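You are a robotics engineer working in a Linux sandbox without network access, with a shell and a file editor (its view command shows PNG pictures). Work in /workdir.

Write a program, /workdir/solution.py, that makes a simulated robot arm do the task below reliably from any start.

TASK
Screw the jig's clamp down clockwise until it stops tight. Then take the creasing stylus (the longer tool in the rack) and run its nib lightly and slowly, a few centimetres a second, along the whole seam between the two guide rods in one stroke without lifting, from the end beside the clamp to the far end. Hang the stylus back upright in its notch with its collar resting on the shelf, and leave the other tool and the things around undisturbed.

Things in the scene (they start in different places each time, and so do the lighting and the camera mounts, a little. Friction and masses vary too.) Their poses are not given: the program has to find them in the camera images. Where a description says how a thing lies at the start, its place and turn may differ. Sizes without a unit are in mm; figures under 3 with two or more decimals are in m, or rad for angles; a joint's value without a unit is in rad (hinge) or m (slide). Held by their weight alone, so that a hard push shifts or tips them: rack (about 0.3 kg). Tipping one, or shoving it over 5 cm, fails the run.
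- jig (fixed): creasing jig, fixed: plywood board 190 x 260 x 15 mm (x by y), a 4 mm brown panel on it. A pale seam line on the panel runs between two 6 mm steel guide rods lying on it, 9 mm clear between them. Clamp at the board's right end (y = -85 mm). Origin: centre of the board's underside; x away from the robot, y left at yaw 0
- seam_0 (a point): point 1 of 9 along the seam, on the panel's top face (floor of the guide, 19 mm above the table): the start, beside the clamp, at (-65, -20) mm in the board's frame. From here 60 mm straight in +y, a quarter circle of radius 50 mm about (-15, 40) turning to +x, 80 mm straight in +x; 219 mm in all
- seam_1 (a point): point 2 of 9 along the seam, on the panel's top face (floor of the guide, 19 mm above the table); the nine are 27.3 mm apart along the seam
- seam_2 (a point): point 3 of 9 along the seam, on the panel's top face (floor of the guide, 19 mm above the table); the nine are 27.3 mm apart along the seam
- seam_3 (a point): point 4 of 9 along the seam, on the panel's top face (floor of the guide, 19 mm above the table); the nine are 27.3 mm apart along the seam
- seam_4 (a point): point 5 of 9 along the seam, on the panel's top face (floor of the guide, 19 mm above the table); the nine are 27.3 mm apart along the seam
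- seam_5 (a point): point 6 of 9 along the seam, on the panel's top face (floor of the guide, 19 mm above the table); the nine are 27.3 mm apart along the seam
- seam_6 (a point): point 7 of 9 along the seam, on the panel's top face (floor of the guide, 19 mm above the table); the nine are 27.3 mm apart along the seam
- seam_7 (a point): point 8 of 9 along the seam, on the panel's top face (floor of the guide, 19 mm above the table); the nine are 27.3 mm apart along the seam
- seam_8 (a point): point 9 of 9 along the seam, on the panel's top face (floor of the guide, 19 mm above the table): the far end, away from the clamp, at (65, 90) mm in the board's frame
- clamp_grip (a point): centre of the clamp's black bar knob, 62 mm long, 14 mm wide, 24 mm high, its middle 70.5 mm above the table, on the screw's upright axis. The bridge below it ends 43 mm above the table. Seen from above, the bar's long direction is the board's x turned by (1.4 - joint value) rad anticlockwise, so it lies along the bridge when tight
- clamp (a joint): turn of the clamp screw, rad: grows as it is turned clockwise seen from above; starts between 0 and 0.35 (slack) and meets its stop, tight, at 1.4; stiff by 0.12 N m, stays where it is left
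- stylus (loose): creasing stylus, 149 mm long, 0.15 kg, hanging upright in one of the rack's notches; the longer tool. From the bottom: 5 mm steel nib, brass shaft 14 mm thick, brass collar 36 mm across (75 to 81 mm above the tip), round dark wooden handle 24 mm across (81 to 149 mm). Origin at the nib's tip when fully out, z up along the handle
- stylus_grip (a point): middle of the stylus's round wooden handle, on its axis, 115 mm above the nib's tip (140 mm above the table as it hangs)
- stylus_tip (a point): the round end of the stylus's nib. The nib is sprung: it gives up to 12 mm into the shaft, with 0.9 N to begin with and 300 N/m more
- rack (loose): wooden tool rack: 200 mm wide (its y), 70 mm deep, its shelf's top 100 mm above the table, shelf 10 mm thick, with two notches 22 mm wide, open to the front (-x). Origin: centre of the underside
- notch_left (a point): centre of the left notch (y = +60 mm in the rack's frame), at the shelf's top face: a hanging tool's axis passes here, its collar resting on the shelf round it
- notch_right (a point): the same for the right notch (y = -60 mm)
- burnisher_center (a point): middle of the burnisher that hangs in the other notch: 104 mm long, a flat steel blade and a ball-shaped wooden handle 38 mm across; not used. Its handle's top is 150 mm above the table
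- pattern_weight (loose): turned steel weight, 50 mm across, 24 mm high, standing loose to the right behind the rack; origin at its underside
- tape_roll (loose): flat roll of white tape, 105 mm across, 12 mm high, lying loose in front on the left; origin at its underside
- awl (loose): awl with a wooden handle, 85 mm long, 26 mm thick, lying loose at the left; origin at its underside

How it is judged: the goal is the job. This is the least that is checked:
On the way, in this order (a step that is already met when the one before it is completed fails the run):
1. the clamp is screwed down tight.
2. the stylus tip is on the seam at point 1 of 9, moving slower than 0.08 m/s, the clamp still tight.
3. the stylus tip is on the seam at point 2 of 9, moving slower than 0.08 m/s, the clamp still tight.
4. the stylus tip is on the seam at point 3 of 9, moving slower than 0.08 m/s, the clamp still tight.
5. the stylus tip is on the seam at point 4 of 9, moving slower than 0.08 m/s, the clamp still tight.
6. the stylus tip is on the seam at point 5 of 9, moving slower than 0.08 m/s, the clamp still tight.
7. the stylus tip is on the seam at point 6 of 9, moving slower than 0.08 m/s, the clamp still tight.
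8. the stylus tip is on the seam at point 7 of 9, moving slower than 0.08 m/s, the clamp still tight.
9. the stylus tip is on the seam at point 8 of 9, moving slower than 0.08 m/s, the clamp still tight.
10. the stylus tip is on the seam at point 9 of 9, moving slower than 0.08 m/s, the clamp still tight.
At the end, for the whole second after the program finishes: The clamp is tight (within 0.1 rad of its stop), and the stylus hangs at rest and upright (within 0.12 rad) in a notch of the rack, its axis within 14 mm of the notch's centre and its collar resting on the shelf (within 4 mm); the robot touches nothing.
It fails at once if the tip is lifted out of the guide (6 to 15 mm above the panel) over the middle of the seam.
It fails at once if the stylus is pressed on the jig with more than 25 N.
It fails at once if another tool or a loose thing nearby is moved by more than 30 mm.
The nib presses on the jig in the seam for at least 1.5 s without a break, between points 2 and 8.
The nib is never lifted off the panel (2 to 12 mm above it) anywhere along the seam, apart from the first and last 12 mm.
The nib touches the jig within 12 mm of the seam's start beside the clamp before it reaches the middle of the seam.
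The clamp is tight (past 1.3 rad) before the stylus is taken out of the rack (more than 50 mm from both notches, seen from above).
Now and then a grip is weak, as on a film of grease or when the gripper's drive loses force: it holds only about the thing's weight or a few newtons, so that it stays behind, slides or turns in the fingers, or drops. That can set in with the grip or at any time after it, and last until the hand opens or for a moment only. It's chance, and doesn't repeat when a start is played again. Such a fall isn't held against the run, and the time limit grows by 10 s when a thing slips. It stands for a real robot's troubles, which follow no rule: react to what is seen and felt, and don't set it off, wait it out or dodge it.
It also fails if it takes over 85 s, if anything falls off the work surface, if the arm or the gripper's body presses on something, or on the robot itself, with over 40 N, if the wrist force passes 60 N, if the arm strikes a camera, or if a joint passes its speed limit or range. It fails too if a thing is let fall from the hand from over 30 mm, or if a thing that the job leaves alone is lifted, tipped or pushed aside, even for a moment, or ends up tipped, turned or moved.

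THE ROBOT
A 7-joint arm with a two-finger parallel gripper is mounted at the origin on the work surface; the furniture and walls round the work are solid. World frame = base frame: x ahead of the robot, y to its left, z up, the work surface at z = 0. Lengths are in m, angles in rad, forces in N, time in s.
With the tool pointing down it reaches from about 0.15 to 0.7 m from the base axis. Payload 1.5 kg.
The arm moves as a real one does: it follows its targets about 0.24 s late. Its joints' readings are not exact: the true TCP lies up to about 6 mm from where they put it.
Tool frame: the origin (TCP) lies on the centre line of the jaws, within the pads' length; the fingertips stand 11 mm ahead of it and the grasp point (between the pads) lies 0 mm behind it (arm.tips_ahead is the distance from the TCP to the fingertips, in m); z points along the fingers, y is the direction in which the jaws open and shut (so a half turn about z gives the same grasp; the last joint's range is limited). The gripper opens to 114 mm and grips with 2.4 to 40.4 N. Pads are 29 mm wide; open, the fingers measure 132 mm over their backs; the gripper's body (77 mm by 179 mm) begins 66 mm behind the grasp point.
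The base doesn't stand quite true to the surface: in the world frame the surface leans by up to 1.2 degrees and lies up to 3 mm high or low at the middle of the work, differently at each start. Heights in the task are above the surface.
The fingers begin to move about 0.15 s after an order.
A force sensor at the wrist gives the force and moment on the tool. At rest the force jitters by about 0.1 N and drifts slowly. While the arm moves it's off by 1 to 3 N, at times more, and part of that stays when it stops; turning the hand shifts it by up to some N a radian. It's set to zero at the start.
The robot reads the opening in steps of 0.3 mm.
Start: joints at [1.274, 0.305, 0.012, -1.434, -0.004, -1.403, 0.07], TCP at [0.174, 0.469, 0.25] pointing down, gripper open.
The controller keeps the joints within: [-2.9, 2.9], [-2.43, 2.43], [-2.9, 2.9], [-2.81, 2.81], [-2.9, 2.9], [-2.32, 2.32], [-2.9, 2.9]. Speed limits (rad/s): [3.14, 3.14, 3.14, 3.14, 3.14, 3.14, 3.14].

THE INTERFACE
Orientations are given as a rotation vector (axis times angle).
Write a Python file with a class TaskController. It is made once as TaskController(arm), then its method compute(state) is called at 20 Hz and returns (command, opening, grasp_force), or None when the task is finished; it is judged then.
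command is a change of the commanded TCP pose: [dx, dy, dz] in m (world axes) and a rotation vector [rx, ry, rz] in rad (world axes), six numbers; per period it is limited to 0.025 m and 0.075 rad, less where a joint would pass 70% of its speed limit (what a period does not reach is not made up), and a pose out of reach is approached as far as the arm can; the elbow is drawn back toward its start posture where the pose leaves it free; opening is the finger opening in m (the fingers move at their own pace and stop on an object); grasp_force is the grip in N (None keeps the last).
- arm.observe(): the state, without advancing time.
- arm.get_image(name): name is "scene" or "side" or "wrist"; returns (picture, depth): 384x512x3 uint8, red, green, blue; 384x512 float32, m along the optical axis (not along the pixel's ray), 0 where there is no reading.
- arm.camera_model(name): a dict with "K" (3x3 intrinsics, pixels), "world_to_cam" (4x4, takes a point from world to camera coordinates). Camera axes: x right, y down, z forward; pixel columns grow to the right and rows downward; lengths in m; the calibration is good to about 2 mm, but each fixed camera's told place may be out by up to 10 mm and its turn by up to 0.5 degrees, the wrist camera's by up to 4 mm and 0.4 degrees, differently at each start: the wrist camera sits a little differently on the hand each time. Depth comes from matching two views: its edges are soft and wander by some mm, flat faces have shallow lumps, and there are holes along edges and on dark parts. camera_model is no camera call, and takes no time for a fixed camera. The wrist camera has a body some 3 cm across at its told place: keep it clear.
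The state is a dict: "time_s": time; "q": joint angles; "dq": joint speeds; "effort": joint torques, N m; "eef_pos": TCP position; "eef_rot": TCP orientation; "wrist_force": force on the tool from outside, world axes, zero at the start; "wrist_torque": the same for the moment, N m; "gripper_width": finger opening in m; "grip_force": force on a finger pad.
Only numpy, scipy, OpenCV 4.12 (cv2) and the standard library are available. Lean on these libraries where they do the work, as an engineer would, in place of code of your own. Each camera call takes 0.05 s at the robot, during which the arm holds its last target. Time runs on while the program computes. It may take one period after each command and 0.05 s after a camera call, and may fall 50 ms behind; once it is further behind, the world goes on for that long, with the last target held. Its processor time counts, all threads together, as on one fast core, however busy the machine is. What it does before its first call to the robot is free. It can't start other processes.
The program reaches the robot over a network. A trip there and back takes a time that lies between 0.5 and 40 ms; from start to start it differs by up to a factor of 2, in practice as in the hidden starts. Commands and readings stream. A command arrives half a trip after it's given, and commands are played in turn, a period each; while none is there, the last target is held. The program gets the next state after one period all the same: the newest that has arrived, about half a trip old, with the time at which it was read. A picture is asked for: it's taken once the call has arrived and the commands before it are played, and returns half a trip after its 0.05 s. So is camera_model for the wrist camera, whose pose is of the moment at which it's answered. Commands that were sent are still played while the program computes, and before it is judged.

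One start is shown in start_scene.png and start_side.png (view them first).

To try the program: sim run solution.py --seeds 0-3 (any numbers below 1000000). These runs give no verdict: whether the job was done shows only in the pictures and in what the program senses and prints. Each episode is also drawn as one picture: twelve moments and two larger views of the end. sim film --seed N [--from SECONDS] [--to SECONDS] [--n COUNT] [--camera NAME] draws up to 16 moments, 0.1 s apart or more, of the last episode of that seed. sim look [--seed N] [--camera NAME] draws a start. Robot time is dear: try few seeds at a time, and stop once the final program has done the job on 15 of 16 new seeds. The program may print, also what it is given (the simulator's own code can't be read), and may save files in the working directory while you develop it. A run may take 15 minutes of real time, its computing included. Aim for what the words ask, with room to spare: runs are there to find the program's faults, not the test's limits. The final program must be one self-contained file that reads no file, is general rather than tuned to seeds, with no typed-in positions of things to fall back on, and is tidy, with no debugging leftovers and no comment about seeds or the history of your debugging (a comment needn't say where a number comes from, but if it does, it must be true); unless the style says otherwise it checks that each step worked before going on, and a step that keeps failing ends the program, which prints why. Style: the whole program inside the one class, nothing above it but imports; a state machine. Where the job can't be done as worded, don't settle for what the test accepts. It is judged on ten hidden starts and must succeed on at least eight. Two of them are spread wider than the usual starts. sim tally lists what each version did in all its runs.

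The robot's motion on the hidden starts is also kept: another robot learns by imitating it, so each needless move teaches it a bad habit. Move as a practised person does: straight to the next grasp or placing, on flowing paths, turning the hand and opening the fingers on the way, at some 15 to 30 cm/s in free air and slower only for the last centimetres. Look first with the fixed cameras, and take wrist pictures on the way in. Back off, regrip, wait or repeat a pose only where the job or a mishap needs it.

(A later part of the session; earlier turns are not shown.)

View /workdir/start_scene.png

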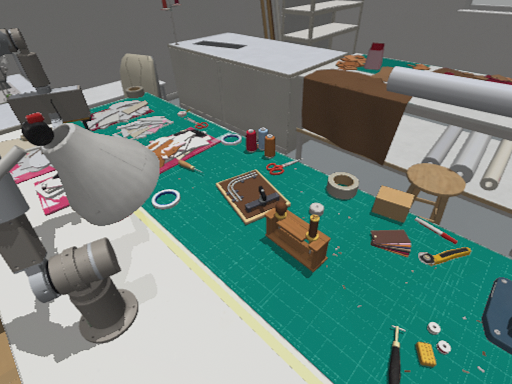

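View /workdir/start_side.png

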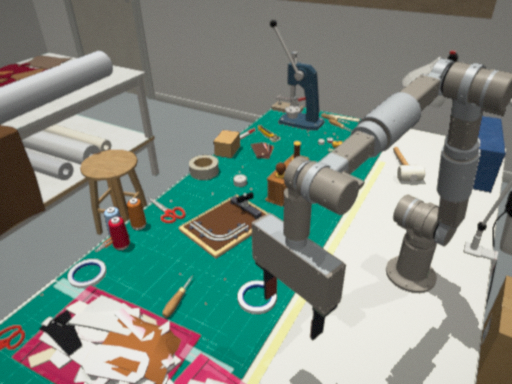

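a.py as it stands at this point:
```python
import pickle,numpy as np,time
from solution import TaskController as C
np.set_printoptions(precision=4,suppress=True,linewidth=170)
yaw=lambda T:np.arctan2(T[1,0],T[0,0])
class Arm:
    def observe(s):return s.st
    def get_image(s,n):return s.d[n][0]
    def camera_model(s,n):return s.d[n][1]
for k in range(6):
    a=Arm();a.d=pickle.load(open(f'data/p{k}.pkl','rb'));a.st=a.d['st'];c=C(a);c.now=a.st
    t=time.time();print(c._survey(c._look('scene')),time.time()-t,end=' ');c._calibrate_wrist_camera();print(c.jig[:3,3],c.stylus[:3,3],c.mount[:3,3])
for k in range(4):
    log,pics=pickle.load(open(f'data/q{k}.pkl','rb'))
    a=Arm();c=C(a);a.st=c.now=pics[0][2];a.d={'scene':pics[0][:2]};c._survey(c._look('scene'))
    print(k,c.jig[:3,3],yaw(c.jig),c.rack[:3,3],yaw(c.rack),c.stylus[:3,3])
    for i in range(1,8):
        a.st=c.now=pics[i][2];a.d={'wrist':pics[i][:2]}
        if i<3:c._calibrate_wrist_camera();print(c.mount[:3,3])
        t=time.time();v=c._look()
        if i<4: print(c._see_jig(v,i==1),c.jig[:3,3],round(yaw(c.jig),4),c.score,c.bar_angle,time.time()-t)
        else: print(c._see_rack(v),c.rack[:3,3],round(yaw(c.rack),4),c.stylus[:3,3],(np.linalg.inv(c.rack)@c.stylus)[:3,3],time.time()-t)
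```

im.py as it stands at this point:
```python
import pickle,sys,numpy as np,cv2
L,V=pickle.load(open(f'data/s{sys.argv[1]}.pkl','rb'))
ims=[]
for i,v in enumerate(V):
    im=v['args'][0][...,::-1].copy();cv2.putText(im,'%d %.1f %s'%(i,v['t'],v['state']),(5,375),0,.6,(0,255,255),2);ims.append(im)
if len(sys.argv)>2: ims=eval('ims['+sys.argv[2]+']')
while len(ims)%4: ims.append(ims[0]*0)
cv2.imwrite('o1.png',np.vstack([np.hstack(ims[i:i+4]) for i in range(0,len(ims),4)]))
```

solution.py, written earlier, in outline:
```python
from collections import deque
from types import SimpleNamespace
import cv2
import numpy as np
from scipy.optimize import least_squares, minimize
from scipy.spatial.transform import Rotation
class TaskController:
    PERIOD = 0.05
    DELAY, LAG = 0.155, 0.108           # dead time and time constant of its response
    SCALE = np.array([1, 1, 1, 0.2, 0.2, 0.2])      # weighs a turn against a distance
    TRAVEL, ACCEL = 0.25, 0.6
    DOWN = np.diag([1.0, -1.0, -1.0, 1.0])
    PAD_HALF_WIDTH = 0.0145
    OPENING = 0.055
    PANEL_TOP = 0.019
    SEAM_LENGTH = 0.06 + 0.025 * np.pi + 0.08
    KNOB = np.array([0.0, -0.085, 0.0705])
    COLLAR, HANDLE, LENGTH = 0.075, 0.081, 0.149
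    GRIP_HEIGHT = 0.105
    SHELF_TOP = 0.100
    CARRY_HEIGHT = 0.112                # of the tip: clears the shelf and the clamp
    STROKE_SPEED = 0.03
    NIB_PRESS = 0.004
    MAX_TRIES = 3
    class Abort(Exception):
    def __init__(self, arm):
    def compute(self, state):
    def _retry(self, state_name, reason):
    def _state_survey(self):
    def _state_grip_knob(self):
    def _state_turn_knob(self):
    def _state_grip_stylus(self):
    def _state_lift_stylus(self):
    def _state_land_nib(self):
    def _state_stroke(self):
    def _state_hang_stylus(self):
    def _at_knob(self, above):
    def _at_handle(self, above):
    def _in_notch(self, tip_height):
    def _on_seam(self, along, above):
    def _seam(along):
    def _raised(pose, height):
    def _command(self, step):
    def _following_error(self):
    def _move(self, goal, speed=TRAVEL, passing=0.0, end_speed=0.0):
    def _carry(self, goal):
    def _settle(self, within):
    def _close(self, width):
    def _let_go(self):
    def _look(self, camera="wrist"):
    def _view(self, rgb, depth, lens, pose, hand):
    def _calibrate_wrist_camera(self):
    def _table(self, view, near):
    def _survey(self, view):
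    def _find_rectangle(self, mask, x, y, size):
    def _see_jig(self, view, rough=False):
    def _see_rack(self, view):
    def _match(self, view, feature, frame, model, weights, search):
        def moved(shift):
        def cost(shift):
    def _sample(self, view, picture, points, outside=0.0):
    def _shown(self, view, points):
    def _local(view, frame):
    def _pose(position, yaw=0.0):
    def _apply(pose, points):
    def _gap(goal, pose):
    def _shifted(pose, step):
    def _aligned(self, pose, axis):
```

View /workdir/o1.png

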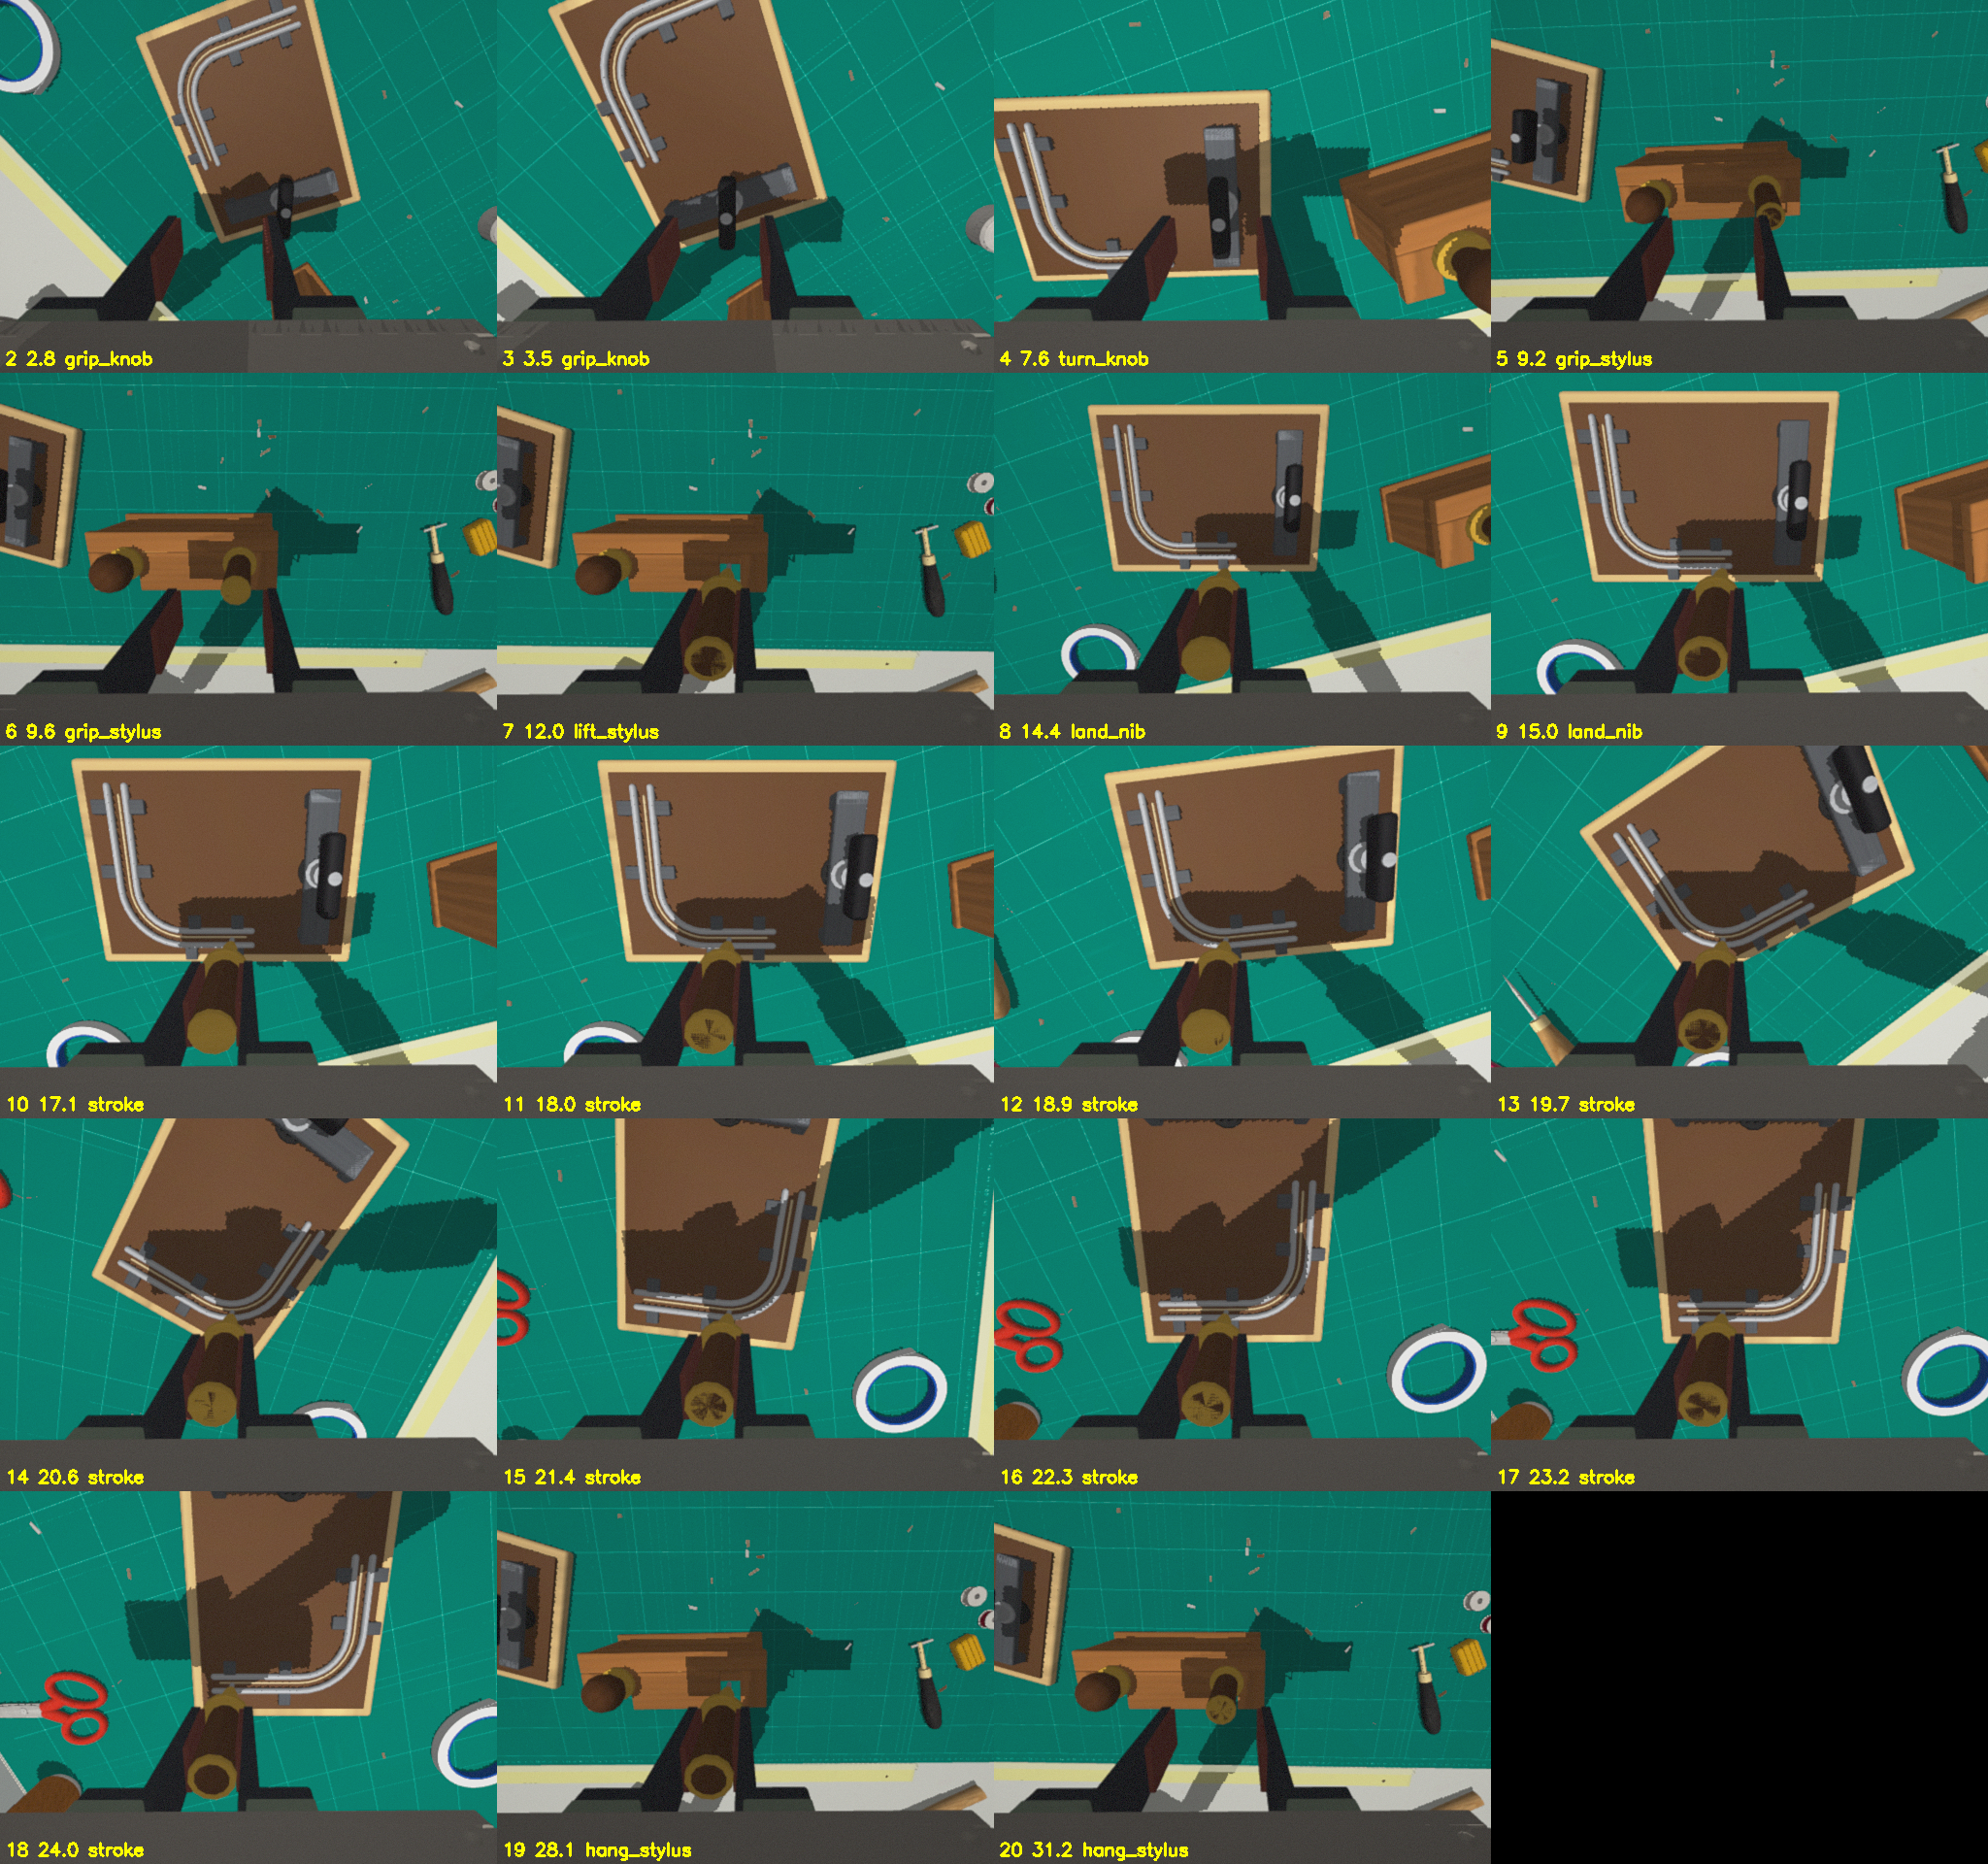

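```bash
cd /workdir; cat > a.py <<'E'
import pickle,numpy as np,cv2
from solution import TaskController as C
c=C(None);rows=[];prof=np.full((700,1800,3),255,'u1')
for s,idx in ((0,(7,8,13,19)),(1,(8,9,14,20))):
    L,V=pickle.load(open(f'data/s{s}.pkl','rb'));r=[]
    for n,i in enumerate(idx):
        v=c._view(*V[i]['args']);im=V[i]['args'][0][...,::-1]
        r.append(cv2.resize(np.clip(im[180:335,175:275]*1.7,0,255).astype('u1'),None,fx=4.5,fy=4.5,interpolation=cv2.INTER_CUBIC))
        x,y,z=c._local(v,v.hand@V[i]['pre']['held']);m=(abs(x)<.025)&(abs(y)<.02)&(z>-.005)&(z<.16)&(v.red>1.15*v.green)
        for a,b,cc in zip(np.hypot(x,y)[m],z[m],im[m]): prof[int(660-b*4000),int(20+(s*4+n)*220+a*8000)%1800]=cc
        for rr in (.007,.012,.018): prof[::6,int(20+(s*4+n)*220+rr*8000)]=(255,0,0)
    rows.append(np.hstack(r))
for z in (0,.075,.081,.149): prof[int(660-z*4000),::6]=(255,0,0)
cv2.imwrite('o1.png',np.vstack(rows+[prof]))
E
python a.py; python im.py 1 4:8; mv o1.png o2.png; python a.py
```

View /workdir/o1.png

View /workdir/o2.png

View /workdir/pics/film_12_1.png

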